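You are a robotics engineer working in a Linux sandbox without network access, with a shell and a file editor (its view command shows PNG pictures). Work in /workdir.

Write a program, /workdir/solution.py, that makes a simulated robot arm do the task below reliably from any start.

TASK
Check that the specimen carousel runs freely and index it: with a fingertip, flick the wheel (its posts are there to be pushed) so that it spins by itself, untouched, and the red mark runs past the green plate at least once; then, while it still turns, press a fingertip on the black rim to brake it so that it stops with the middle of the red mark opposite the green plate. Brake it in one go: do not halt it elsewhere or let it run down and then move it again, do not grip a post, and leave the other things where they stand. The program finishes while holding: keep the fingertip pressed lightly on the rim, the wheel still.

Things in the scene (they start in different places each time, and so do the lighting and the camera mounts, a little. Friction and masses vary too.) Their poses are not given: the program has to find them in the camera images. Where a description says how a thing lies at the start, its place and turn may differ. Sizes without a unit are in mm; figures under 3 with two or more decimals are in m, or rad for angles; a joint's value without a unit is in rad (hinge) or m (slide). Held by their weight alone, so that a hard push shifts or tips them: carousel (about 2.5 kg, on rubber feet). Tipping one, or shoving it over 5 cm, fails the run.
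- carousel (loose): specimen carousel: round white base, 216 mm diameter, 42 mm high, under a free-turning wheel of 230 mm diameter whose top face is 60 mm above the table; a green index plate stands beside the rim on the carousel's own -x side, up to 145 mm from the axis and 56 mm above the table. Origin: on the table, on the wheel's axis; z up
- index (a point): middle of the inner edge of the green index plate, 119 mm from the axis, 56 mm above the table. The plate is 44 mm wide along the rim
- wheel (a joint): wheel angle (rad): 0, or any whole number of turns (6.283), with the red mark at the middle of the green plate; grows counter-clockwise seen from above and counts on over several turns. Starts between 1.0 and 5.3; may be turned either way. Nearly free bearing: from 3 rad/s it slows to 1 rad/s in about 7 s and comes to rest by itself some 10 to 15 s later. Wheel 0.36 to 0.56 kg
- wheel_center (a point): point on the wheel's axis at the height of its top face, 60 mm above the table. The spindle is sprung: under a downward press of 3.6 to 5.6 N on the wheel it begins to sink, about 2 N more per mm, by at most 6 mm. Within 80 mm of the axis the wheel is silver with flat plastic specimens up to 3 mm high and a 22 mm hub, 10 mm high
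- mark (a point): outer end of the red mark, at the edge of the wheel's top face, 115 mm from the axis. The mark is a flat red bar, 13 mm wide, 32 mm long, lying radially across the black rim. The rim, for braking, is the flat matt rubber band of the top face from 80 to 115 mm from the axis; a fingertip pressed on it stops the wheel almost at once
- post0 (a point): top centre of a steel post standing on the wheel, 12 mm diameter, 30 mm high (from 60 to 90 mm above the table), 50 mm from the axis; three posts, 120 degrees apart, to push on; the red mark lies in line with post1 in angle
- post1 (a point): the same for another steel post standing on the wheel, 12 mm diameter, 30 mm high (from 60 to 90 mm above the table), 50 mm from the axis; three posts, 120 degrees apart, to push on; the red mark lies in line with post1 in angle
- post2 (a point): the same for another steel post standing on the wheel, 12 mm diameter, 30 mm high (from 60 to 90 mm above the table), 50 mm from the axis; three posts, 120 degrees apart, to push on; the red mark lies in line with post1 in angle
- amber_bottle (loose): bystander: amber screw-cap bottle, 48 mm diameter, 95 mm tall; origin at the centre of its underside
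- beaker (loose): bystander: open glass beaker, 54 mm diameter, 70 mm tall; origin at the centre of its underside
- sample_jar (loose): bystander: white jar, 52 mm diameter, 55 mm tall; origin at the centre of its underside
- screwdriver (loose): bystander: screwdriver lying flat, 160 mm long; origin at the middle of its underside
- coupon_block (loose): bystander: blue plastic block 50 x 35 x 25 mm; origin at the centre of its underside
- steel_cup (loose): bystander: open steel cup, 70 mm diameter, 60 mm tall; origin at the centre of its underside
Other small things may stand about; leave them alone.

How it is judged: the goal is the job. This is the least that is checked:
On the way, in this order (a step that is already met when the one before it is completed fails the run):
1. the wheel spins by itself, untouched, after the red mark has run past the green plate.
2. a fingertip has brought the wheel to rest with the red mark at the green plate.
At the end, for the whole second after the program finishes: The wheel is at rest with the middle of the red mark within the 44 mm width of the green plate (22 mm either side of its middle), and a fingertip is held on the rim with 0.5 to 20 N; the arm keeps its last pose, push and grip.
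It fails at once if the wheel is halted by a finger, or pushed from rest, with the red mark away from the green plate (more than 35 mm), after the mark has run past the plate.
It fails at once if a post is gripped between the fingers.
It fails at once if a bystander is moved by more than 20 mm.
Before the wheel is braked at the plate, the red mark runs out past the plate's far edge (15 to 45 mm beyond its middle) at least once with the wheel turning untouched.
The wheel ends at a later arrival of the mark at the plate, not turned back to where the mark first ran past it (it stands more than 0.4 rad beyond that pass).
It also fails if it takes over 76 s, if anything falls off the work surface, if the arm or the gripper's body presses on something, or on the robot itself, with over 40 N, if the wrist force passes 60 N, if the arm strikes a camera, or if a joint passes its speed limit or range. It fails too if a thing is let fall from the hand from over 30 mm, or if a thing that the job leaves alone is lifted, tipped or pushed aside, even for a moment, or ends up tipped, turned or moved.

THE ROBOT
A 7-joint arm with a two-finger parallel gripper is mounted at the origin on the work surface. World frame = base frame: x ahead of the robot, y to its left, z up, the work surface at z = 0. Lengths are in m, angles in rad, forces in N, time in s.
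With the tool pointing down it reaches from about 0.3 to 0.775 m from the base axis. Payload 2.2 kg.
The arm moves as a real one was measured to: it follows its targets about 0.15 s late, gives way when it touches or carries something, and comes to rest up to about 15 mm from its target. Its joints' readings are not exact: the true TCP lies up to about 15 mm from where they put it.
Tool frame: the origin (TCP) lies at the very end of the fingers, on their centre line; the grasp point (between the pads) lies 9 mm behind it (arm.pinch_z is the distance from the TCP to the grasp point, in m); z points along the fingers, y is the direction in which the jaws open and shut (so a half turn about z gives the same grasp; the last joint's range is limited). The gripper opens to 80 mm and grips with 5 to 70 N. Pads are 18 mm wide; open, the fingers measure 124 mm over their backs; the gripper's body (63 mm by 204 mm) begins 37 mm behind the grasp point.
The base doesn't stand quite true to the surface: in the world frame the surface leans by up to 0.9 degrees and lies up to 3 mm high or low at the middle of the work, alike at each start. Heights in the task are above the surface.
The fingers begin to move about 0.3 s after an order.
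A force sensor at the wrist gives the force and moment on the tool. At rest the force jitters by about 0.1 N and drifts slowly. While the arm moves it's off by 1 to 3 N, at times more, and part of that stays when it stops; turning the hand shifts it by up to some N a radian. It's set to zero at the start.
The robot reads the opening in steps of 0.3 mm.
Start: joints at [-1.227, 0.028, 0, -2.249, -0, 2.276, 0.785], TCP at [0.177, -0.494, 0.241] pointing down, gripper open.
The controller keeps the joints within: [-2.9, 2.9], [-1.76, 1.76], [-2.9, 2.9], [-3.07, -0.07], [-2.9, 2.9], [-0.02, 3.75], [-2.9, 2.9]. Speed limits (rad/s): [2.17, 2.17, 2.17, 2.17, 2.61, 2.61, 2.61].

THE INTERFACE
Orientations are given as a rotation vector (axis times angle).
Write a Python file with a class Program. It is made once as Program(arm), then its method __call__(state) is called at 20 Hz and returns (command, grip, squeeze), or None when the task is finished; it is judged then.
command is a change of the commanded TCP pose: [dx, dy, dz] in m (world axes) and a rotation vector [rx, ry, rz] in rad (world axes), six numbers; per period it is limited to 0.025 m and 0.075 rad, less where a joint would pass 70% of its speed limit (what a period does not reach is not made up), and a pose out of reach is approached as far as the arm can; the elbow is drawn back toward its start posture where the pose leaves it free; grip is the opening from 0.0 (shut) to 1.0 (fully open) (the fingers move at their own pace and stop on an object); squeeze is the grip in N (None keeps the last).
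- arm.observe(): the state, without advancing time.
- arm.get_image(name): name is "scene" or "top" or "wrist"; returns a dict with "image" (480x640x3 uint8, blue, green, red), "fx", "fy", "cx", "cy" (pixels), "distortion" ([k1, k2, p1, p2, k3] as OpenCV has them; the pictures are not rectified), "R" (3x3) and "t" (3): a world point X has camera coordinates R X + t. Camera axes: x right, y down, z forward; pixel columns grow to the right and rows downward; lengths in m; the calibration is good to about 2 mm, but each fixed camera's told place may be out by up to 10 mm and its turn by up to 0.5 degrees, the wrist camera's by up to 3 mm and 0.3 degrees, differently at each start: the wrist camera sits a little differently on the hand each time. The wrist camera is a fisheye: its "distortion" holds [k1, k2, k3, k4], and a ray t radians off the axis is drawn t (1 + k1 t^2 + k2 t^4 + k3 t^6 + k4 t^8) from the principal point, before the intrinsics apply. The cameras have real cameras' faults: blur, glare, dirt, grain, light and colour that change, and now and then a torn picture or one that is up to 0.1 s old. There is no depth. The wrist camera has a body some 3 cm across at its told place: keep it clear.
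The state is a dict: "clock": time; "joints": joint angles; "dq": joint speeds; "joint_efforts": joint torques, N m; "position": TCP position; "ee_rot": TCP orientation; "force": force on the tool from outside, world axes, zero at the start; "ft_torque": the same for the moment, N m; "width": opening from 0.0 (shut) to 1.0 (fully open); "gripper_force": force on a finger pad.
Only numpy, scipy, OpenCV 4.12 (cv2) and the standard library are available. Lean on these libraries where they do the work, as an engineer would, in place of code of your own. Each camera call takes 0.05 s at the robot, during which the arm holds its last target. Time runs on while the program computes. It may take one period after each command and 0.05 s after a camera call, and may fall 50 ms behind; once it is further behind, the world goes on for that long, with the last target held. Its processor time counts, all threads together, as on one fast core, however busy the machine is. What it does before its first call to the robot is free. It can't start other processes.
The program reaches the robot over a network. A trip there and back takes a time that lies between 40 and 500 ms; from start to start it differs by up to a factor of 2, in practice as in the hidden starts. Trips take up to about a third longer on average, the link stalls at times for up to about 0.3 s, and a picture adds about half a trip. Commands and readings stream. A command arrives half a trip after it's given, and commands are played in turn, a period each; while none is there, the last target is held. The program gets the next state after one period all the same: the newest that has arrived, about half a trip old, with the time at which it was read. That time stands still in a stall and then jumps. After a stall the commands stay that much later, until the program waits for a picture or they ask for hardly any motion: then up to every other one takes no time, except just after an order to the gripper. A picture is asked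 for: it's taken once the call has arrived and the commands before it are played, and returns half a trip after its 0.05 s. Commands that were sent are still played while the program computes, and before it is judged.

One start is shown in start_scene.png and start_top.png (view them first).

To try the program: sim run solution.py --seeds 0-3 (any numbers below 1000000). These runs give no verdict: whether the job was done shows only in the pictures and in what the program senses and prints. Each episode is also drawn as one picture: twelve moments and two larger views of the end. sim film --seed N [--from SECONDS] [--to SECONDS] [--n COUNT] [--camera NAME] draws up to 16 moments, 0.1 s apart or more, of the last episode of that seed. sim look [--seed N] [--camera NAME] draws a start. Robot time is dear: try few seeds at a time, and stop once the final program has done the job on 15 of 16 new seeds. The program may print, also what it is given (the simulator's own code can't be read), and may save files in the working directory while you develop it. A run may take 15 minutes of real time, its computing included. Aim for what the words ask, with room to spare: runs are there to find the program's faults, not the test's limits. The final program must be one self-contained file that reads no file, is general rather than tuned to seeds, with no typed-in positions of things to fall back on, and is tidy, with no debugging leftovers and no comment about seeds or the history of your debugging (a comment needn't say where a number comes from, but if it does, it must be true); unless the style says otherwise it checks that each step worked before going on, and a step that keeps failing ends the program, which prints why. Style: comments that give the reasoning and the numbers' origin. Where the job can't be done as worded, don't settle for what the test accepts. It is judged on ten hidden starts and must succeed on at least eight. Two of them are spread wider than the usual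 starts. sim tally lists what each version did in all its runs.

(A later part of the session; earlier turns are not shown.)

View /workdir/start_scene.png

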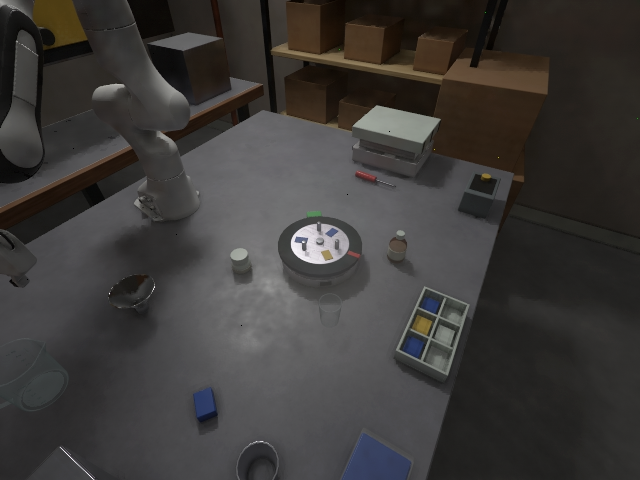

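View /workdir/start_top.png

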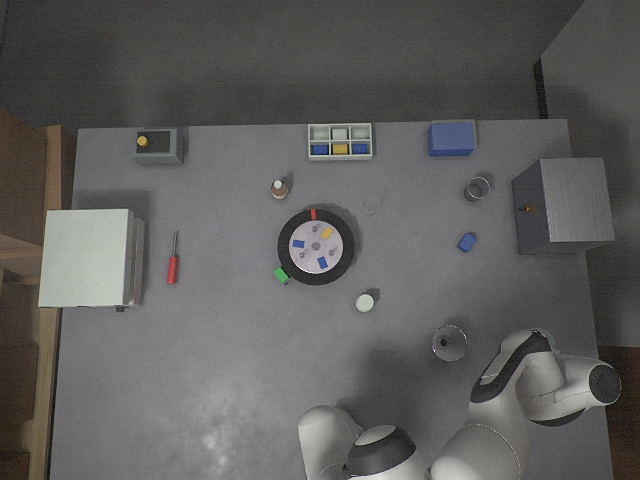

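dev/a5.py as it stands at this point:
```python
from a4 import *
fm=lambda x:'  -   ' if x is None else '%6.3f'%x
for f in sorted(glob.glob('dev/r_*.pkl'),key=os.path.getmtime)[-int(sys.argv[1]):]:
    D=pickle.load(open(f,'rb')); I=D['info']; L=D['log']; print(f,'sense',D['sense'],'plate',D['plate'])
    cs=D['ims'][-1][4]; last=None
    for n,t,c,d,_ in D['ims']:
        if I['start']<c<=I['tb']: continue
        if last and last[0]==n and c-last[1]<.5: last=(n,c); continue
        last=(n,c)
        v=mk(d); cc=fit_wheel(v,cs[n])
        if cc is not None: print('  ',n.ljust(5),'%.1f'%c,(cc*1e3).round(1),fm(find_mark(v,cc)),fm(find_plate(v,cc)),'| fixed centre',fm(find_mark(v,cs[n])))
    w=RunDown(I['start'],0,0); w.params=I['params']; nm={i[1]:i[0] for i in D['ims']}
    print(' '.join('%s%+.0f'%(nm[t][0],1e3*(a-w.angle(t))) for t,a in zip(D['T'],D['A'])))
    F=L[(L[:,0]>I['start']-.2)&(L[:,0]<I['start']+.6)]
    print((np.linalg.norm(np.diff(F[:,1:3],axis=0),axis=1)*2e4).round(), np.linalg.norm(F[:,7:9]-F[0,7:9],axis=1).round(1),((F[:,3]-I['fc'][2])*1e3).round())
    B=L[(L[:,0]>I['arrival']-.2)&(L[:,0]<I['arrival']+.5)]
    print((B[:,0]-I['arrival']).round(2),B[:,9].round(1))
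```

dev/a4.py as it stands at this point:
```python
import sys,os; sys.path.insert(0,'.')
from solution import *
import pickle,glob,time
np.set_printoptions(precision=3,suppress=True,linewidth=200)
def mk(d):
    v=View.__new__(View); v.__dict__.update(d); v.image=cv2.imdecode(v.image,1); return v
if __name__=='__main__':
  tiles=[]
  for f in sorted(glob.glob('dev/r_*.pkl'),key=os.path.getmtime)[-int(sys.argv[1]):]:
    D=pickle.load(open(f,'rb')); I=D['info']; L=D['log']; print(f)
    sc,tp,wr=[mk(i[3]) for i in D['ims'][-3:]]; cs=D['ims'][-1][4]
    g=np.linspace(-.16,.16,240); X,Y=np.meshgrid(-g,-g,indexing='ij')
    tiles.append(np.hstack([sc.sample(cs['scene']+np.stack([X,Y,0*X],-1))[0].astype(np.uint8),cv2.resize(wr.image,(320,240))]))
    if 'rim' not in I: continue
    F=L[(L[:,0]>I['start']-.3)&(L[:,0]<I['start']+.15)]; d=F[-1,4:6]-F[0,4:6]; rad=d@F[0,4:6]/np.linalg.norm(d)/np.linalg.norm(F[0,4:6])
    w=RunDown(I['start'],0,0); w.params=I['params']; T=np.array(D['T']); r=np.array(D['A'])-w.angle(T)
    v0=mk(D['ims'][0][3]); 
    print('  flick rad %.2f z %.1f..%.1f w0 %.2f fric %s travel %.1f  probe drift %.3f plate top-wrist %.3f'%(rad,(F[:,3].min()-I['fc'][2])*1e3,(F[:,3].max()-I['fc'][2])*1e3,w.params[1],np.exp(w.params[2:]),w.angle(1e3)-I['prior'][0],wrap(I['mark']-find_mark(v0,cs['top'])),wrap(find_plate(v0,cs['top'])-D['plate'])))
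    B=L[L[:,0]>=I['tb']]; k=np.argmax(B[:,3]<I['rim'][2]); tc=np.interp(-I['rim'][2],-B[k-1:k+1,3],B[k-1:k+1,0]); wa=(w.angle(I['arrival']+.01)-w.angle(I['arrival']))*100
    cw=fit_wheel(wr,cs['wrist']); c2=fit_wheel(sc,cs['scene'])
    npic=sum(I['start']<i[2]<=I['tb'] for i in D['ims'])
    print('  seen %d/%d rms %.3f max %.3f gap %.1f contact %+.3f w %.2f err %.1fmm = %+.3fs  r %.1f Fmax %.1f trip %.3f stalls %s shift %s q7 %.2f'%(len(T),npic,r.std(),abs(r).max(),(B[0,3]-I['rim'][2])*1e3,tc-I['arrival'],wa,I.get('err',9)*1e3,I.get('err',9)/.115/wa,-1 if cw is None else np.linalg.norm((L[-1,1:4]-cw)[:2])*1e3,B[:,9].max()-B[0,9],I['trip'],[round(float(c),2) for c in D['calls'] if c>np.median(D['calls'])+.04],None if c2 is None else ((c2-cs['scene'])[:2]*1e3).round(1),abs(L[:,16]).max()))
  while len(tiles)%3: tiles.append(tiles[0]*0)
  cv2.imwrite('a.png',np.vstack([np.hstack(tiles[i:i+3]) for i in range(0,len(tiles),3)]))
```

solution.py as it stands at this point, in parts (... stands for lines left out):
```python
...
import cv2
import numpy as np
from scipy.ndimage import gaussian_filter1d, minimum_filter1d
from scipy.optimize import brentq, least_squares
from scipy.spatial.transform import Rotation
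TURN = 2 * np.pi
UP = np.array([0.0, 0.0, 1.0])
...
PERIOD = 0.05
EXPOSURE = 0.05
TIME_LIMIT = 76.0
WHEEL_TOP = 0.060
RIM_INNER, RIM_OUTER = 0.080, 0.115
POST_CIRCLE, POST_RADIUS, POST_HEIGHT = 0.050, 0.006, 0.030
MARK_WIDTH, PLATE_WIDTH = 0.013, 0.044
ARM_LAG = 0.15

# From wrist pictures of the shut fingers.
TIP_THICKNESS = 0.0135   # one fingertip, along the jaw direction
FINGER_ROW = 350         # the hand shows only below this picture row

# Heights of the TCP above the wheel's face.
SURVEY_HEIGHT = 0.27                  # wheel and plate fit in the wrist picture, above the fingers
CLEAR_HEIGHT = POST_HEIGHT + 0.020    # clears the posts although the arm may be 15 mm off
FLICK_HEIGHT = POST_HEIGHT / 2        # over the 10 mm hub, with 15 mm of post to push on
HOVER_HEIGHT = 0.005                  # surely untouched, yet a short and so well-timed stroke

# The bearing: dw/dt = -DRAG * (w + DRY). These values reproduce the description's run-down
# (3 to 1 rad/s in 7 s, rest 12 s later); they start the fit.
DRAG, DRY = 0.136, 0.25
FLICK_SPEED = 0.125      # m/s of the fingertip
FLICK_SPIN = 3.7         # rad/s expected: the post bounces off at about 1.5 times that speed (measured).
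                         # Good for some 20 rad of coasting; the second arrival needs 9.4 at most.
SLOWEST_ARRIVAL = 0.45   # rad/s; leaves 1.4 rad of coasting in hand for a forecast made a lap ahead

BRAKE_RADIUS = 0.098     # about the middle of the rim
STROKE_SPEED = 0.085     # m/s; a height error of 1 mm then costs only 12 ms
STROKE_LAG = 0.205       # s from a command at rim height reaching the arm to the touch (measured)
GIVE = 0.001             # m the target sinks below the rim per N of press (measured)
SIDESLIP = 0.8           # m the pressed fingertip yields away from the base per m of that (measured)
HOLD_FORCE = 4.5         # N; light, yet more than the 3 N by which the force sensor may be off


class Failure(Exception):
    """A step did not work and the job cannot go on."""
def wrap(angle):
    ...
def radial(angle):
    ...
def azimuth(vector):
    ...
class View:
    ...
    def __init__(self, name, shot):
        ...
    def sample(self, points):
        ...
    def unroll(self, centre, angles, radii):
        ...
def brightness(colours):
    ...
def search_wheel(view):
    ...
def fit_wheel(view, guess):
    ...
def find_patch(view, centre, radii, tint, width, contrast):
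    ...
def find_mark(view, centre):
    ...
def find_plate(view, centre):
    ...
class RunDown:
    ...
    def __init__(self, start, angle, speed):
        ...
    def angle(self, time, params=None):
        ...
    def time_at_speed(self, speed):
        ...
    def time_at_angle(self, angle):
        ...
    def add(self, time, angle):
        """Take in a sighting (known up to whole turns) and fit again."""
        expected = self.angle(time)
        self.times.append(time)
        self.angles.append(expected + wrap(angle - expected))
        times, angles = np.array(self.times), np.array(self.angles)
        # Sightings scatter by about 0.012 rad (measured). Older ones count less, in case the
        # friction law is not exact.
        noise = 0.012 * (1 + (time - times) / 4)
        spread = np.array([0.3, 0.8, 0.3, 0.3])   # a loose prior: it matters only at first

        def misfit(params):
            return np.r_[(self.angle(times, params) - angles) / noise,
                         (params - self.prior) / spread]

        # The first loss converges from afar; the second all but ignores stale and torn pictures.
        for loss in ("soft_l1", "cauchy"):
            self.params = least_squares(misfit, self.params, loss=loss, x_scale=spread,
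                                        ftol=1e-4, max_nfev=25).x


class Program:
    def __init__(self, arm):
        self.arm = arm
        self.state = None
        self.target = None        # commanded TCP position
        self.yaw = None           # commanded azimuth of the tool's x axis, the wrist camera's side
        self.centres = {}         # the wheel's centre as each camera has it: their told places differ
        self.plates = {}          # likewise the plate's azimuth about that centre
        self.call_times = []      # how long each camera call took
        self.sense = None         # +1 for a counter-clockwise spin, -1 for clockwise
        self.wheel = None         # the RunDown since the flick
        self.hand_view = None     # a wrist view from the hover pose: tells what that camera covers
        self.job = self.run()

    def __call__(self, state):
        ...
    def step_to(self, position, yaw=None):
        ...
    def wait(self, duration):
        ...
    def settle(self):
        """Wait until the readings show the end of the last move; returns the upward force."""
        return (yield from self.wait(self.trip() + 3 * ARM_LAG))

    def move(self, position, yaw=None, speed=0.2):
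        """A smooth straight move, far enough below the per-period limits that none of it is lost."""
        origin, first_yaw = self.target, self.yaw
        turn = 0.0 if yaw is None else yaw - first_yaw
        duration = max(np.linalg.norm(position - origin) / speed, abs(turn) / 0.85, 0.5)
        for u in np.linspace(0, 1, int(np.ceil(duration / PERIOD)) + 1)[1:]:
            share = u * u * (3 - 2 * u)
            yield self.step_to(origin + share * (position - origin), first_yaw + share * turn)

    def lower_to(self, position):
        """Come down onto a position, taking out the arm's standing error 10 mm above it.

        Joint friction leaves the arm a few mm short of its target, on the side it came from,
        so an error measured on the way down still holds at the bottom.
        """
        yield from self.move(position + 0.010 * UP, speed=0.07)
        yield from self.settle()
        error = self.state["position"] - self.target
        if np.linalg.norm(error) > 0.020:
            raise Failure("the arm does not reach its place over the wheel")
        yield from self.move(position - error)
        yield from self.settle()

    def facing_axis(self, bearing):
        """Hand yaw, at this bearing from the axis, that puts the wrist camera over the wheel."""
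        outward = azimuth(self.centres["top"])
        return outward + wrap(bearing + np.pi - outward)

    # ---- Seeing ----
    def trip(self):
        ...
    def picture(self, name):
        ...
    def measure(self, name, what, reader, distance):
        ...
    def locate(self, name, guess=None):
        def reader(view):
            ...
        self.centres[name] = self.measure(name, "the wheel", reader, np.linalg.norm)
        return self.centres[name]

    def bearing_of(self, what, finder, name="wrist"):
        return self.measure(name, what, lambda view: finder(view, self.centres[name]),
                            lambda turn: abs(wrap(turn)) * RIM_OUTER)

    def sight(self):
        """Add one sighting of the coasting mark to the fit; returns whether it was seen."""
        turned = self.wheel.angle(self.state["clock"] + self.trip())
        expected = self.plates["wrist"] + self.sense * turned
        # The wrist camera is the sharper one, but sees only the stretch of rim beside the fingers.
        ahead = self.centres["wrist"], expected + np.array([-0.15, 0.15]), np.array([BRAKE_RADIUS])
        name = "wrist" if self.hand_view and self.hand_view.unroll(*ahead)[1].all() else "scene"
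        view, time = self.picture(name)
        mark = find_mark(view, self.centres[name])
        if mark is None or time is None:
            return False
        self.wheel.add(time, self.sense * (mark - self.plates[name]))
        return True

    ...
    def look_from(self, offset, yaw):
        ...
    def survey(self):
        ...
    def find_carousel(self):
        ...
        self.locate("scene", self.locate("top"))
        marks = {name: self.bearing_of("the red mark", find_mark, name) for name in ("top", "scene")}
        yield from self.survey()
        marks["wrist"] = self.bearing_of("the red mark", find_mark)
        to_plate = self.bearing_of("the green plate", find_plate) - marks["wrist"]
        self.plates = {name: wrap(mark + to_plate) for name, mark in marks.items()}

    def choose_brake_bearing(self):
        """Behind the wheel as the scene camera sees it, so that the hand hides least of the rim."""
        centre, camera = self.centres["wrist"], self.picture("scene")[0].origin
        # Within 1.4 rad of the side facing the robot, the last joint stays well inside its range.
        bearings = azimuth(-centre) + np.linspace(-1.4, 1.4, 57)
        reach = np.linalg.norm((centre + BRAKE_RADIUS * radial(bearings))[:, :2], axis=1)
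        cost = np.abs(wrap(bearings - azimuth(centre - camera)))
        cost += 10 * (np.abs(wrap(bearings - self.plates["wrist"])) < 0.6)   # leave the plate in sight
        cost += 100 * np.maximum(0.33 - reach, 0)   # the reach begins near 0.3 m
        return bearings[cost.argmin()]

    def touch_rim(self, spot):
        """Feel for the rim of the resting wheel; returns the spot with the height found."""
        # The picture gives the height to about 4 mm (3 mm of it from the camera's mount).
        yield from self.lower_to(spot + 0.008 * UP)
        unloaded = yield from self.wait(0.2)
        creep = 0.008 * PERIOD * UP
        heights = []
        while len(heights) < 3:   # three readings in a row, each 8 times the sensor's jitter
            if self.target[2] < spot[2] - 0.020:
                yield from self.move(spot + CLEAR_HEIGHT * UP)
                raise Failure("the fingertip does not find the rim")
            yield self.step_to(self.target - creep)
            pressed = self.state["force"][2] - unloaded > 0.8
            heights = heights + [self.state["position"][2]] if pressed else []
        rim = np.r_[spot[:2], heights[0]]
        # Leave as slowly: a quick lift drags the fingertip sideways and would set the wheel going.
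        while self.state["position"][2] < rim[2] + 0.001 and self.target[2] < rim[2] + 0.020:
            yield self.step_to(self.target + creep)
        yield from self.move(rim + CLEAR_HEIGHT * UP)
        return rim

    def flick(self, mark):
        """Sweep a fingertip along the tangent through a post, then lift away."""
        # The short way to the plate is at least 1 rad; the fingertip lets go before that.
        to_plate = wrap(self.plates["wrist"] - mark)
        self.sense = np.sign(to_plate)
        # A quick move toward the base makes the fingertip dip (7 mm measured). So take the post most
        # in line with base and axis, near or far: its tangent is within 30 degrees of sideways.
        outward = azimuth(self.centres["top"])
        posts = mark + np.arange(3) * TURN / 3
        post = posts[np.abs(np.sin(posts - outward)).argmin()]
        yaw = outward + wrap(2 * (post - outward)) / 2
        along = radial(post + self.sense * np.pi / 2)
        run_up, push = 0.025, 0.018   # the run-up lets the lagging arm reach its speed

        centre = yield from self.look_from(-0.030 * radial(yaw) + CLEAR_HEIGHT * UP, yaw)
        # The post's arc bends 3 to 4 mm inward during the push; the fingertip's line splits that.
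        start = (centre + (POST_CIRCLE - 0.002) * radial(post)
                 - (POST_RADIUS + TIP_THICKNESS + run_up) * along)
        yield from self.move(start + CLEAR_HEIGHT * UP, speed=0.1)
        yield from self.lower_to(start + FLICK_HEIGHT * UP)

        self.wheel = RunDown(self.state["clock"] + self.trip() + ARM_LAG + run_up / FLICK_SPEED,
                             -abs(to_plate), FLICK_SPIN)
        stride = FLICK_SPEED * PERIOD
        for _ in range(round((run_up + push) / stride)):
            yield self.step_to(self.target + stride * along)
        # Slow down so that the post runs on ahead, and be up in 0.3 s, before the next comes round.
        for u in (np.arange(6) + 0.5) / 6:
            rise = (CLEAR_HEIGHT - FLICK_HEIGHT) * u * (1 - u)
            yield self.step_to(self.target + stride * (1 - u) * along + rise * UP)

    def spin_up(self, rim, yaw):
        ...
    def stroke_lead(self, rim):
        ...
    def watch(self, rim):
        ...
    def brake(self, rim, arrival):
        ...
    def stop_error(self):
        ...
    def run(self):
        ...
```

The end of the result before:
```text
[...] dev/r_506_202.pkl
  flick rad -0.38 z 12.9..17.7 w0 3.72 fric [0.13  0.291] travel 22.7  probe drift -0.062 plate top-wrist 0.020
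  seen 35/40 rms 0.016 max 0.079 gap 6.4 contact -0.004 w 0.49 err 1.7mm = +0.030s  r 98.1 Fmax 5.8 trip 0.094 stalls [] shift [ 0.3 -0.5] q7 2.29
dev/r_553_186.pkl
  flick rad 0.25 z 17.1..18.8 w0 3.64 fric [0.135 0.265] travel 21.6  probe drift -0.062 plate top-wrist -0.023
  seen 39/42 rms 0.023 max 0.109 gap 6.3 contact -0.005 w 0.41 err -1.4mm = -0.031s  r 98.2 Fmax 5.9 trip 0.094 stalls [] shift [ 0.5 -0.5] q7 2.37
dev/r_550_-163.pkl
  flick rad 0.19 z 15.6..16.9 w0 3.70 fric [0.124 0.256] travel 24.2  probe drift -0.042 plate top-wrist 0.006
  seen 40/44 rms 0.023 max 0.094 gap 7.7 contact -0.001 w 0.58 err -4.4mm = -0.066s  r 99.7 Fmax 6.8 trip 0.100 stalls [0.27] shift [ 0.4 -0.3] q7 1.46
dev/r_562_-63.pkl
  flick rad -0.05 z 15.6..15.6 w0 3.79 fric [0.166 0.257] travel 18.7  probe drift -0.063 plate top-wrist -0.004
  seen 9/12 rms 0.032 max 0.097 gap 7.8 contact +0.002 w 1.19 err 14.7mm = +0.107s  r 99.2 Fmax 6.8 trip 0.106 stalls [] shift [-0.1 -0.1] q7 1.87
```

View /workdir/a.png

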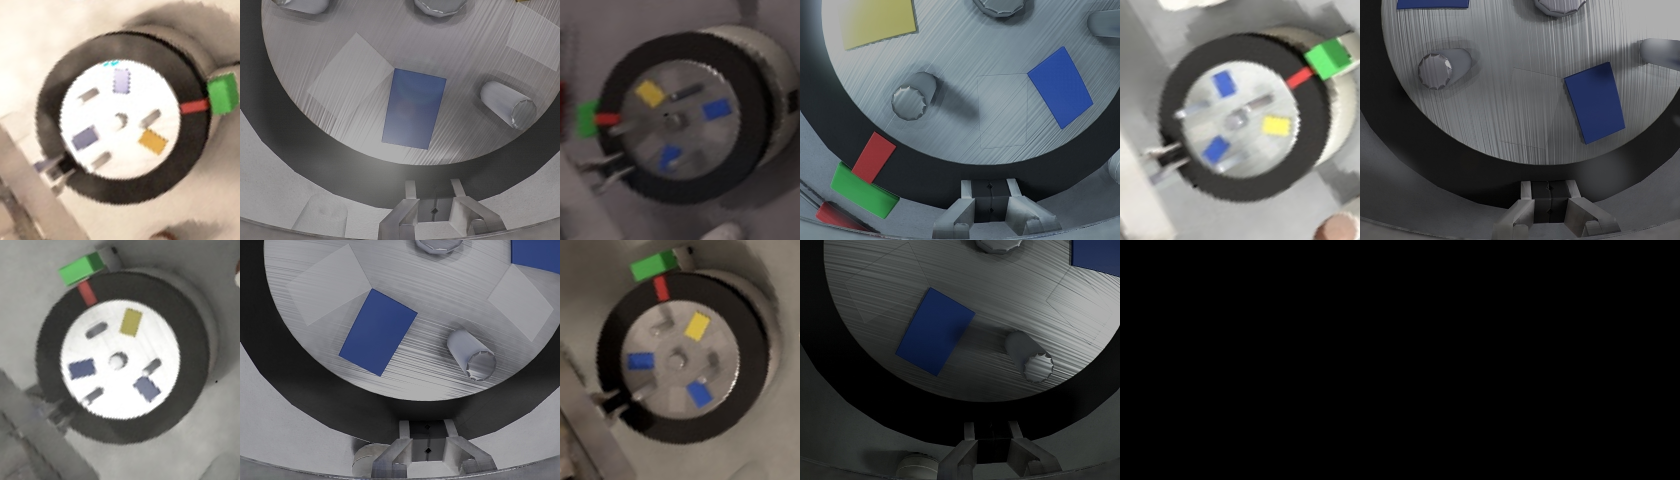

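```bash
cd /workdir; cat > dev/a6.py <<'E'
from a4 import *
for f in sorted(glob.glob('dev/r_*.pkl'),key=os.path.getmtime)[-int(sys.argv[1]):]:
    D=pickle.load(open(f,'rb')); I=D['info']; L=D['log']; print(f,'sense',D['sense'],'start %.1f arrival %.1f'%(I['start'],I['arrival']))
    w=RunDown(I['start'],0,0); w.params=I['params']; A=dict(zip(D['T'],D['A']))
    print(' '.join('%.1f%s%s'%(c-I['start'],n[0],'%+.0f'%(1e3*(A[t]-w.angle(t))) if t in A else '?') for n,t,c,d,_ in D['ims'] if I['start']<c<=I['tb']))
    B=L[L[:,0]>I['arrival']-.03]; o=radial(azimuth(I['rim']))
    print('  outward slip',((B[:12,1:4]-B[0,1:4])@o*1e3).round(1))
    r=RunDown(I['start'],*I['prior'][:2]); out=[]
    for t,a in zip(D['T'],D['A']): r.add(t,a); out.append(r.angle(I['arrival'])-w.angle(I['arrival']))
    print('  forecast',np.round(out,2))
E
python3 dev/a6.py 5; sed -n '/def spin_up/,$p' solution.py
```

```text
dev/r_535_-84.pkl sense 1.0 start 21.3 arrival 27.9
0.4s-14 0.6s-13 0.7s+21 0.9s+18 1.6s? 1.7s-0 1.9s-0 2.0s-1 4.2w? 4.4w? 4.5w? 4.7s-49 4.8s+9 5.0s-3 5.2w-51 5.3w-4 5.5s+5 5.6s+4 5.8s+2 5.9s-3
  outward slip [ 0.  -0.1  0.3  0.7  0.9  0.9  0.9  0.9  0.9  0.9  0.9  1. ]
  forecast [ 0.9   1.07  1.66  1.31 -1.   -0.79 -0.52 -0.11  0.01 -0.   -0.09 -0.01 -0.    0.    0.    0.  ]
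dev/r_506_202.pkl sense -1.0 start 24.1 arrival 36.7
0.4s-3 0.6s? 0.8s-2 1.0s-2 3.1s+15 3.3s-79 3.5s+16 3.7s+14 6.0w? 6.2w? 6.4w? 6.6w-19 6.7s-4 6.9s-3 7.1s-5 7.3s-7 7.5s-8 7.7s-11 7.9s-11 8.1s-9 8.3s+0 8.5s+4 8.7s+7 8.8s+8 9.0s+8 9.2s+8 9.4s+10 9.6s+8 9.8s+7 10.0s+7 10.2s+4 10.4w-21 10.6w-26 10.8w+6 11.0s-1 11.1s+3 11.3s-7 11.5s-12 11.7s? 11.9s+2
  outward slip [0.  0.3 0.9 1.5 1.7 1.7 1.7]
  forecast [-1.37 -0.3  -0.29  0.23 -0.7   0.17  0.1  -0.08 -0.04 -0.02 -0.01 -0.01 -0.01 -0.01 -0.01 -0.01  0.01  0.03  0.05  0.06  0.07  0.07  0.07  0.06  0.05  0.05  0.04  0.03  0.03  0.02  0.01  0.01  0.
 -0.    0.  ]
dev/r_553_186.pkl sense 1.0 start 24.4 arrival 37.4
0.4s-4 0.6s+9 0.8s+13 1.0s+0 3.2s-11 3.4s-109 3.5s-9 3.7s-7 6.0w? 6.2w? 6.4w? 6.6s+12 6.8s-6 7.0s-7 7.2w+15 7.4w+21 7.6w+23 7.7w-52 7.9s-14 8.1s-36 8.3s+40 8.5s+1 8.7s+5 8.9w+16 9.1w+12 9.3s+4 9.5s+4 9.7s-2 9.8s-36 10.0s+0 10.2s-3 10.4s+0 10.6s-2 10.8s-4 11.0s-3 11.2s-3 11.4s-7 11.6s-6 11.7s+1 11.9s+0 12.1s+5 12.3s+6
  outward slip [ 0.  -0.4  0.2  0.9  1.4  1.6  1.6  1.6]
  forecast [ 0.06  0.44  0.12 -1.34 -0.27 -1.16 -0.04  0.08  0.11  0.06  0.04  0.08  0.11  0.12  0.11  0.08 -0.03  0.12  0.02  0.02  0.03  0.04  0.02  0.01 -0.   -0.02 -0.02 -0.03 -0.02 -0.02 -0.02 -0.02 -0.02
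 -0.02 -0.02 -0.01 -0.01 -0.    0.  ]
dev/r_550_-163.pkl sense 1.0 start 22.3 arrival 34.9
0.4s+1 0.6s+3 0.8s+4 1.0s+1 1.9s-0 2.1s+0 2.3s-94 2.5s-1 4.8w? 5.0w? 5.2w? 5.4s+2 5.6s-57 5.8s+1 6.0s+3 6.2s+14 6.4s-1 6.6s-5 6.8w-46 7.0w+20 7.2w+19 7.4s-7 7.6s-38 7.8s+26 8.0s+7 8.2w+8 8.4w-73 8.6s+2 8.8s+3 9.0s-1 9.2s-3 9.4s-5 9.6s-5 9.8s-4 10.0s+3 10.2s-4 10.4s+5 10.6s? 10.8s-3 11.0s+4 11.2s-1 11.4s-2 11.6s+4 11.8s-1
  outward slip [ 0.  -0.4 -0.2  0.   0.3  0.5  0.5  0.5  0.5  0.5  0.5  0.5]
  forecast [-1.78 -1.16 -1.08 -1.18 -0.27 -0.18 -0.37 -0.1   0.04 -0.21  0.03  0.04  0.07  0.04  0.01 -0.01  0.05  0.09  0.03 -0.01  0.09  0.04  0.03  0.03  0.01  0.01  0.   -0.01 -0.01 -0.02 -0.02 -0.01 -0.01
 -0.   -0.    0.   -0.   -0.    0.    0.  ]
dev/r_562_-63.pkl sense -1.0 start 23.2 arrival 29.4
0.4s+2 0.6s+20 0.8s-97 1.0s-12 2.3s+3 2.5s-15 2.7s+6 2.9s+6 5.2w? 5.4w? 5.6w? 5.8w-0
  outward slip [ 0.  -0.3 -0.1  0.5  1.   1.3  1.3  1.3  1.3  1.3  1.3  1.3]
  forecast [ 1.41  1.47 -0.09  0.65  0.31  0.1   0.19  0.16  0.  ]
    def spin_up(self, rim, yaw):
        """Flick and go over the braking spot; try again if the fingertip missed the post."""
        for _ in range(2):
            yield from self.survey()
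            yield from self.flick(self.bearing_of("the red mark", find_mark))
            for _ in range(4):   # early sightings, so that no whole turn goes uncounted
                self.sight()
            yield from self.move(rim + CLEAR_HEIGHT * UP, yaw)
            for _ in range(4):
                self.sight()
            if np.any(np.abs(wrap(np.array(self.wheel.angles) - self.wheel.prior[0])) > 0.3):
                return
        raise Failure("the flick does not set the wheel turning")

    def stroke_lead(self, rim):
        """Time, on the state's clock, from starting the braking stroke to touching the rim."""
        return self.trip() + (self.state["position"][2] - rim[2]) / STROKE_SPEED + STROKE_LAG

    def watch(self, rim):
        """Follow the mark until its last arrival at the plate is near; returns that time."""
        last_seen = self.state["clock"]
        while True:
            if self.sight():
                last_seen = self.state["clock"]
            now = self.state["clock"]
            if now - last_seen > 8.0:
                raise Failure("the red mark is lost from sight")
            if len(self.wheel.times) < 8:   # twice as many sightings as the fit has unknowns
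                continue
            # Time for the stroke, for one more picture, and for that picture to stall 0.3 s.
            lead = self.stroke_lead(rim)
            reserve = EXPOSURE + 1.5 * self.trip() + 0.3
            # The arrival at angle 0 is the free pass; braking is for a later one. An arrival can
            # still be used if the stroke would land 0.1 rad late, half of what the plate allows.
            goal = TURN * max(np.ceil((self.wheel.angle(now + lead) - 0.1) / TURN), 1)
            arrival = self.wheel.time_at_angle(goal)
            if arrival is None:
                if now > self.wheel.time_at_speed(0.0):
                    raise Failure("the wheel ran down before the mark came back to the plate")
            elif arrival - now < lead + reserve:
                latest = min(self.wheel.time_at_speed(SLOWEST_ARRIVAL), TIME_LIMIT - 6.0)
                if self.wheel.angle(latest) < goal + TURN:
                    return arrival

    def brake(self, rim, arrival):
        """One stroke onto the rim, timed to stop the wheel at `arrival`; then trim the force."""
        hover, gap = self.target, self.state["position"][2] - rim[2]
        begin = arrival - self.stroke_lead(rim)
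        # Below the rim the target leans toward the base, or the yielding arm would drag the wheel.
        press = -UP - SIDESLIP * radial(azimuth(rim))
        length = gap + HOLD_FORCE * GIVE
        # Periods are counted, because the state's clock stands still in a stall.
        now, travel, forces = self.state["clock"], 0.0, []
        while travel < length:
            forces.append(self.state["force"][2])
            travel = np.clip((now + PERIOD - begin) * STROKE_SPEED, 0, length)
            yield self.step_to(hover - min(travel, gap) * UP + max(travel - gap, 0) * press)
            now = max(now + PERIOD, self.state["clock"])
        unloaded = np.median(forces)   # all were read before the lagging arm touched

        for _ in range(8):
            force = (yield from self.settle()) - unloaded
            if abs(force - HOLD_FORCE) < 1.5:
                return force
            # Ease off by no more than 1 N at a time, so as never to let go.
            yield self.step_to(self.target + np.clip(HOLD_FORCE - force, -1, 3) * GIVE * press)
        raise Failure(f"the press on the rim does not settle (now {force:.1f} N)")

    def stop_error(self):
        """Distance along the rim by which the stopped mark is past the plate's middle."""
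        for name in ("wrist", "scene", "top"):
            if find_mark(self.picture(name)[0], self.centres[name]) is not None:
                mark = self.bearing_of("the mark at rest", find_mark, name)
                return self.sense * wrap(mark - self.plates[name]) * RIM_OUTER
        raise Failure("the wheel is held, but no camera shows where the mark stopped")

    def run(self):
        self.target = np.array(self.state["position"])
        self.yaw = azimuth(Rotation.from_rotvec(self.state["ee_rot"]).apply([1, 0, 0]))
        yield from self.find_carousel()

        bearing = self.choose_brake_bearing()
        offset, yaw = BRAKE_RADIUS * radial(bearing), self.facing_axis(bearing)
        centre = yield from self.look_from(offset + CLEAR_HEIGHT * UP, yaw)
        rim = yield from self.touch_rim(centre + offset)

        yield from self.spin_up(rim, yaw)
        yield from self.lower_to(rim + HOVER_HEIGHT * UP)
        self.locate("wrist", centre)
        self.hand_view = self.picture("wrist")[0]
        force = yield from self.brake(rim, self.watch(rim))

        error = self.stop_error()
        if abs(error) > PLATE_WIDTH / 2:
            raise Failure(f"the mark stopped {error * 1000:+.0f} mm from the plate's middle, "
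                          "and the wheel may not be moved again")
        print(f"The wheel ran freely for {(self.wheel.angles[-1] - self.wheel.prior[0]) / TURN:.1f} "
              f"turns. Mark {error * 1000:+.1f} mm from the plate's middle, held with {force:.1f} N.")
```

```bash
cd /workdir; python3 - <<'E'
s=open('solution.py').read()
def rep(a,b):
    global s
    assert s.count(a)==1,a
    s=s.replace(a,b)
rep("FLICK_SPEED = 0.125      # m/s of the fingertip","FLICK_SPEED = 0.14       # m/s of the fingertip")
rep('''FLICK_SPIN = 3.7         # rad/s expected: the post bounces off at about 1.5 times that speed (measured).
                         # Good for some 20 rad of coasting; the second arrival needs 9.4 at most.''',
'''FLICK_SPIN = 4.2         # rad/s expected: the post bounces off at about 1.5 times that speed (measured).
                         # Good for four turns, so the hand is in place well before the last arrival.''')
rep("GIVE = 0.001             #","GIVE = 0.0008            #")
rep("ARM_LAG = 0.15\n","ARM_LAG = 0.15\nSETTLE_TIME = 3 * ARM_LAG\n")
rep("self.trip() + 3 * ARM_LAG))\n",'''self.trip() + SETTLE_TIME))

    def settle_watching(self):
        """Wait as long, but spend the time on sightings of the coasting mark."""
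        until = self.state["clock"] + self.trip() + SETTLE_TIME
        yield np.zeros(6)
        while self.state["clock"] < until:
            self.sight()
''')
rep("abs(turn) / 0.85, 0.5)","abs(turn) / 0.85, 0.3)")
a=s.index("    def lower_to"); b=s.index("    def facing_axis")
s=s[:a]+s[a:b].replace("def lower_to(self, position)","def lower_to(self, position, settle)").replace("self.settle()","settle()")+s[b:]
rep("self.lower_to(spot + 0.008 * UP)\n",'''self.lower_to(spot + 0.008 * UP, self.settle)
        self.hover_centre = self.locate("wrist", self.centres["wrist"])
        self.hover_view = self.picture("wrist")[0]
''')
rep("self.lower_to(start + FLICK_HEIGHT * UP)","self.lower_to(start + FLICK_HEIGHT * UP, self.settle)")
rep("        self.hand_view = None     # a wrist view from the hover pose: tells what that camera covers\n",
'''        self.hover_view = None    # a wrist view from just over the rim: tells what it covers there
        self.hover_centre = None  # the wheel's centre as seen from there
''')
rep('''        ahead = self.centres["wrist"], expected + np.array([-0.15, 0.15]), np.array([BRAKE_RADIUS])
        name = "wrist" if self.hand_view and self.hand_view.unroll(*ahead)[1].all() else "scene"
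''','''        _, covered = self.hover_view.unroll(self.hover_centre, expected + np.array([-0.15, 0.15]),
                                            np.array([BRAKE_RADIUS]))
        name = name or ("wrist" if covered.all() else "scene")
''')
rep("def sight(self):","def sight(self, name=None):")
a=s.index("    def choose_brake_bearing"); b=s.index("    def touch_rim")
s=s[:a]+'''    def choose_brake_bearing(self):
        """As near as may be to the side facing the robot.

        There the hand has little to turn after the flick and hides little from the scene camera,
        and the pressed arm yields toward the axis instead of along the rim.
        """
        centre = self.centres["wrist"]
        aside = np.linspace(-1.4, 1.4, 57)   # so far, the last joint stays well inside its range
        bearings = azimuth(-centre) + aside
        reach = np.linalg.norm((centre + BRAKE_RADIUS * radial(bearings))[:, :2], axis=1)
        hides_plate = np.abs(wrap(bearings - self.plates["wrist"])) < 0.6
        too_near = np.maximum(0.33 - reach, 0)   # the arm's reach begins at about 0.3 m
        return bearings[np.argmin(np.abs(aside) + 10 * hides_plate + 100 * too_near)]

'''+s[b:]
a=s.index("    def spin_up"); b=s.index("            if np.any(np.abs(wrap(np.array")
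s=s[:a]+'''    def spin_up(self, rim, yaw):
        """Flick and come to hover over the braking spot; try again if the post was missed."""
        for _ in range(2):
            yield from self.survey()
            yield from self.flick(self.bearing_of("the red mark", find_mark))
            for _ in range(2):   # early sightings, so that no whole turn goes uncounted
                self.sight("scene")
            yield from self.move(rim + CLEAR_HEIGHT * UP, yaw)
            self.centres["wrist"] = self.hover_centre
            yield from self.lower_to(rim + HOVER_HEIGHT * UP, self.settle_watching)
'''+s[b:]
rep('''        yield from self.lower_to(rim + HOVER_HEIGHT * UP)
        self.locate("wrist", centre)
        self.hand_view = self.picture("wrist")[0]
''','')
rep("CLEAR_HEIGHT = POST_HEIGHT + 0.020    #","CLEAR_HEIGHT = POST_HEIGHT + 0.025    #")
rep("speed=0.07)","speed=0.08)")
rep('''            yield from self.move(rim + CLEAR_HEIGHT * UP, yaw)
''','''            # This quick move toward the base crosses the moving posts: 20 mm more, for the dip.
            yield from self.move(rim + (CLEAR_HEIGHT + 0.020) * UP, yaw, speed=0.15)
''')
rep("speed=0.08)","speed=0.1)")
open('solution.py','w').write(s)
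a=open('dev/a4.py').read()
a=a.replace("    B=L[L[:,0]>=I['tb']]","""    M=L[(L[:,0]>I['start']+.5)&(L[:,0]<I['tb'])]; over=M[np.linalg.norm(M[:,1:3]-I['fc'][:2],axis=1)<.075]
    print('  sense %d ready %.1f arrival %.1f min clearance over posts %.1f'%(D['sense'],M[-1,0]+.55-I['start'],I['arrival']-I['start'],(over[:,3].min()-I['fc'][2])*1e3-30))
    B=L[L[:,0]>=I['tb']]""")
open('dev/a4.py','w').write(a)
E
cat solution.py dev/wrap.py > dev/logged.py; sim run dev/logged.py --seeds 11-14; python3 dev/a4.py 4; python3 dev/a6.py 4
```

View /workdir/a.png

```text
seed 11: ran (34.04 s, 0.12 s of it while the program computed)
  peaks (forces smoothed over 0.04 s; joint_speed as a share of its limit): {'wrist_N': 8.84, 'joint_speed': 0.38}
  printed:
    The wheel ran freely for 2.0 turns. Mark +8.1 mm from the plate's middle, held with 5.4 N.
    dev/r_562_-63.pkl
seed 12: ran (40.13 s, 0.15 s of it while the program computed)
  peaks (forces smoothed over 0.04 s; joint_speed as a share of its limit): {'wrist_N': 9.22, 'joint_speed': 0.35}
  printed:
    The wheel ran freely for 3.3 turns. Mark +0.7 mm from the plate's middle, held with 5.8 N.
    dev/r_570_112.pkl
seed 13: ran (39.77 s, 0.15 s of it while the program computed)
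  peaks (forces smoothed over 0.04 s; joint_speed as a share of its limit): {'wrist_N': 8.8, 'joint_speed': 0.39}
  printed:
    The wheel ran freely for 3.1 turns. Mark +3.3 mm from the plate's middle, held with 5.8 N.
    dev/r_610_161.pkl
seed 14: ran (32.67 s, 0.14 s of it while the program computed)
  peaks (forces smoothed over 0.04 s; joint_speed as a share of its limit): {'wrist_N': 9.41, 'joint_speed': 0.34}
  printed:
    The wheel ran freely for 2.2 turns. Mark +5.8 mm from the plate's middle, held with 5.6 N.
    dev/r_533_8.pkl
seed 11 drawn, picture: /workdir/pics/film_19_11.png
seed 12 drawn, picture: /workdir/pics/film_19_12.png
seed 13 drawn, picture: /workdir/pics/film_19_13.png
seed 14 drawn, picture: /workdir/pics/film_19_14.png
4 run
dev/r_562_-63.pkl
  flick rad -0.02 z 16.5..16.7 w0 4.11 fric [0.164 0.253] travel 20.7  probe drift -0.030 plate top-wrist -0.005
  sense -1 ready 3.9 arrival 5.3 min clearance over posts 20.3
  seen 11/11 rms 0.053 max 0.172 gap 7.5 contact +0.003 w 1.56 err 8.1mm = +0.045s  r 101.7 Fmax 6.6 trip 0.106 stalls [] shift [-0.   0.1] q7 0.84
dev/r_533_8.pkl
  flick rad -0.09 z 17.8..18.2 w0 4.33 fric [0.169 0.255] travel 21.2  probe drift -0.024 plate top-wrist -0.015
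  sense 1 ready 3.0 arrival 5.6 min clearance over posts 23.9
  seen 20/20 rms 0.039 max 0.168 gap 7.5 contact +0.018 w 1.52 err 5.8mm = +0.033s  r 101.2 Fmax 6.9 trip 0.072 stalls [] shift [-0.1  0.1] q7 0.93
dev/r_570_112.pkl
  flick rad -0.15 z 17.3..18.3 w0 4.35 fric [0.153 0.241] travel 23.6  probe drift -0.020 plate top-wrist 0.003
  sense -1 ready 3.2 arrival 10.6 min clearance over posts 24.1
  seen 36/39 rms 0.028 max 0.101 gap 8.0 contact +0.006 w 0.66 err 0.7mm = +0.010s  r 102.1 Fmax 6.7 trip 0.111 stalls [] shift [ 0.  -0.1] q7 0.81
dev/r_610_161.pkl
  flick rad 0.13 z 18.3..19.3 w0 4.21 fric [0.157 0.304] travel 21.4  probe drift -0.025 plate top-wrist 0.018
  sense -1 ready 3.4 arrival 11.1 min clearance over posts 23.9
  seen 38/43 rms 0.041 max 0.207 gap 7.5 contact +0.003 w 0.48 err 3.3mm = +0.060s  r 101.3 Fmax 6.7 trip 0.100 stalls [0.34] shift [ 0.1 -0.1] q7 0.96
dev/r_562_-63.pkl sense -1.0 start 22.5 arrival 27.9
0.4s-10 0.6s+15 2.5s-17 2.7s+4 3.0s+9 3.5w-17 3.7w-73 3.9w+15 4.1w-172 4.3w+19 4.5w-6
  outward slip [ 0.  -0.2 -0.1 -0.1 -0.1 -0.1 -0.1 -0.1 -0.1 -0.1 -0.1 -0.1]
  forecast [ 1.48  1.33 -0.42  0.31  0.22 -0.09 -0.25  0.03 -0.27  0.04  0.  ]
dev/r_533_8.pkl sense 1.0 start 21.0 arrival 26.5
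0.4s-1 0.5s+1 1.8w+25 1.9w-2 2.1s-14 2.6s-7 2.8s+16 2.9s-5 3.1s+0 3.3s-4 3.4s+15 3.6w-6 3.7w-168 3.9w+3 4.1w+3 4.2w+2 4.4w+1 4.5w-45 4.7w+3 4.9s-3
  outward slip [ 0.  -0.4 -0.5 -0.4 -0.4 -0.4 -0.4 -0.4 -0.4 -0.4 -0.4 -0.4]
  forecast [ 0.96  1.25  0.58 -0.3  -0.65 -0.04  0.11  0.01  0.02  0.    0.04  0.   -0.    0.01  0.01  0.01  0.01  0.    0.    0.  ]
dev/r_570_112.pkl sense -1.0 start 23.3 arrival 33.9
0.4s? 0.6s+1 1.9w+7 2.1w-6 2.3w-37 2.9s-6 3.1s-7 3.3s+1 3.5s+9 3.7s+10 3.9w+5 4.1w+16 4.4w+7 4.6w-90 4.8w-101 5.0s+7 5.2s+8 5.4s-69 5.6s-1 5.9s-5 6.1s-5 6.3s-3 6.5s+3 6.7s+8 6.9s+0 7.1s+11 7.3w-41 7.6w-45 7.8w? 8.0w? 8.2w+7 8.4w+4 8.6w+2 8.8w-3 9.1w-11 9.3w-44 9.5w-19 9.7s+6 9.9s+7
  outward slip [ 0.  -0.2 -0.2 -0.2 -0.2 -0.2 -0.2 -0.2 -0.2 -0.2 -0.2 -0.2]
  forecast [ 0.46  1.51 -0.54 -2.1  -0.02 -0.02  0.11  0.22  0.23  0.16  0.19  0.12  0.11  0.09  0.04  0.03  0.02 -0.02 -0.04 -0.05 -0.04 -0.03 -0.01 -0.01  0.01 -0.01 -0.02  0.01  0.01  0.   -0.   -0.01 -0.01
 -0.03 -0.01  0.  ]
dev/r_610_161.pkl sense -1.0 start 23.1 arrival 34.2
0.5s? 0.7s-2 2.1w-207 2.3w-103 2.5s+6 3.0s+1 3.2s+2 3.4s+25 3.6s+9 3.8s+13 4.0w-3 4.2w+4 4.4w? 4.6w-86 4.8w-8 5.0w-37 5.2s+5 5.4s+10 5.6s-3 5.8s-5 6.0s+5 6.2s-58 6.4s-11 6.6s-10 6.8s+3 7.0s-5 7.2s-2 7.4s+3 7.5s+5 7.7s+7 7.9w? 8.1w-1 8.3w-2 8.5w+2 8.7w+11 8.9w? 9.1w? 9.3w+9 9.5w+2 9.7w+2 9.9w-1 10.1w-23 10.3w-3
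  outward slip [ 0.  -0.3 -0.3 -0.2 -0.2 -0.2 -0.2 -0.2 -0.2 -0.2 -0.2 -0.2]
  forecast [ 1.31  0.55  1.65  2.24  3.68  2.82  2.61  0.28  0.24  0.12  0.06  0.03 -0.04 -0.08  0.01  0.06  0.03  0.02  0.04  0.03 -0.   -0.01  0.02  0.02  0.02  0.03  0.04  0.05  0.04  0.03  0.03  0.03  0.03
  0.02  0.02  0.01  0.    0.  ]
```

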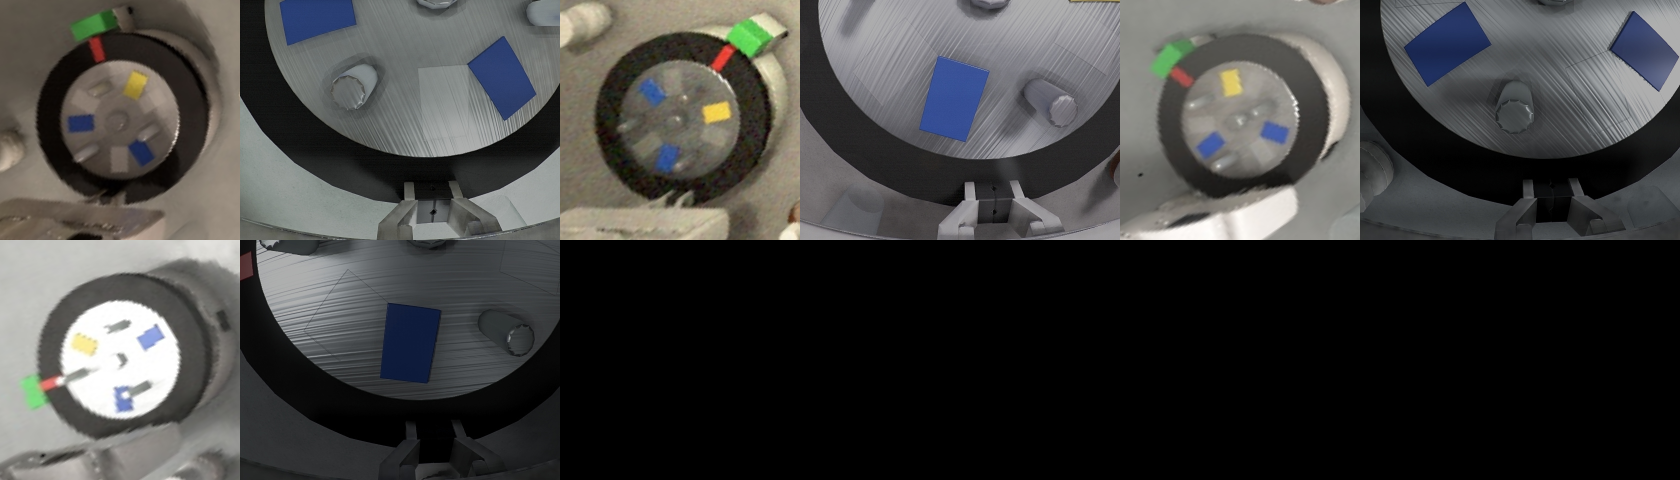

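```bash
cd /workdir; cp solution.py dev/old.py; python3 - <<'E'
s=open('solution.py').read()
def rep(a,b):
    global s
    assert s.count(a)==1,a
    s=s.replace(a,b)
a=s.index("        spread = np.array([0.3, 0.8"); b=s.index("\n\nclass Program")
s=s[:a]+'''        spread = np.array([0.3, 0.8, 0.25, 0.15])   # a loose prior: it matters only at first

        def misfit(params, temper):
            # A stale picture can only show the mark behind its place, so that side weighs less.
            lag = (self.angle(times, params) - angles) / noise
            return np.r_[temper(np.where(lag > 0, lag / 3, lag)), (params - self.prior) / spread]

        # Soft L1 converges from afar; Cauchy then all but ignores stale and torn pictures. Both are
        # written as residuals, because the solver's own losses would weaken the prior as well.
        for temper in (lambda r: r / (1 + r * r) ** 0.25,
                       lambda r: np.sign(r) * np.sqrt(np.log1p(r * r))):
            self.params = least_squares(misfit, self.params, args=(temper,), x_scale=spread,
                                        ftol=1e-4, max_nfev=25).x
'''+s[b:]
rep("STROKE_LAG = 0.205       # s from a command at rim height reaching the arm to the touch (measured)",
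    "STROKE_LAG = 0.24        # s from the arm's target passing rim height to the wheel's stop (measured)")
rep("to touching the rim.","to the wheel's stop.")
rep("BRAKE_RADIUS = 0.098     # about the middle of the rim","BRAKE_RADIUS = 0.095     # the stroke lands 3 mm further out (measured), in the middle of the rim")
rep("GIVE = 0.0008 ","GIVE = 0.0007 ")
open('solution.py','w').write(s)
E
cat > dev/mc.py <<'E'
import sys,time; sys.path.insert(0,'.')
import numpy as np, solution, old
for M in (old,solution):
    rng=np.random.default_rng(0); E=[]; worst=0
    for k in range(250):
        tr=M.RunDown(0,0,0); tr.params=np.array([-2+rng.normal(0,.2),rng.uniform(3.4,5),np.log(rng.uniform(.11,.18)),np.log(rng.uniform(.2,.32))])
        w=M.RunDown(0,-2,4.2); T=[.4,.6,2.5,2.7,2.9,3.5,3.7,3.9,4.1,4.3,4.5]
        for t in T:
            if rng.random()<.12: continue
            tt=t+rng.normal(0,.003)-(rng.uniform(.02,.1) if rng.random()<.22 else 0)
            t0=time.process_time(); w.add(t,M.wrap(tr.angle(tt)+rng.normal(0,.008))); worst=max(worst,time.process_time()-t0)
        E.append((tr.angle(5.3)-w.angle(5.3))*115)
    print(M.__name__,np.median(E).round(1),np.percentile(np.abs(E),[50,90,97,100]).round(1),worst)
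E
OMP_NUM_THREADS=1 python3 dev/mc.py
```

```text
old 0.5 [  1.9  17.8  33.1 693.4] 0.011211994000000003
solution -0.2 [ 1.6  5.   8.2 14. ] 0.008610863000001245
```

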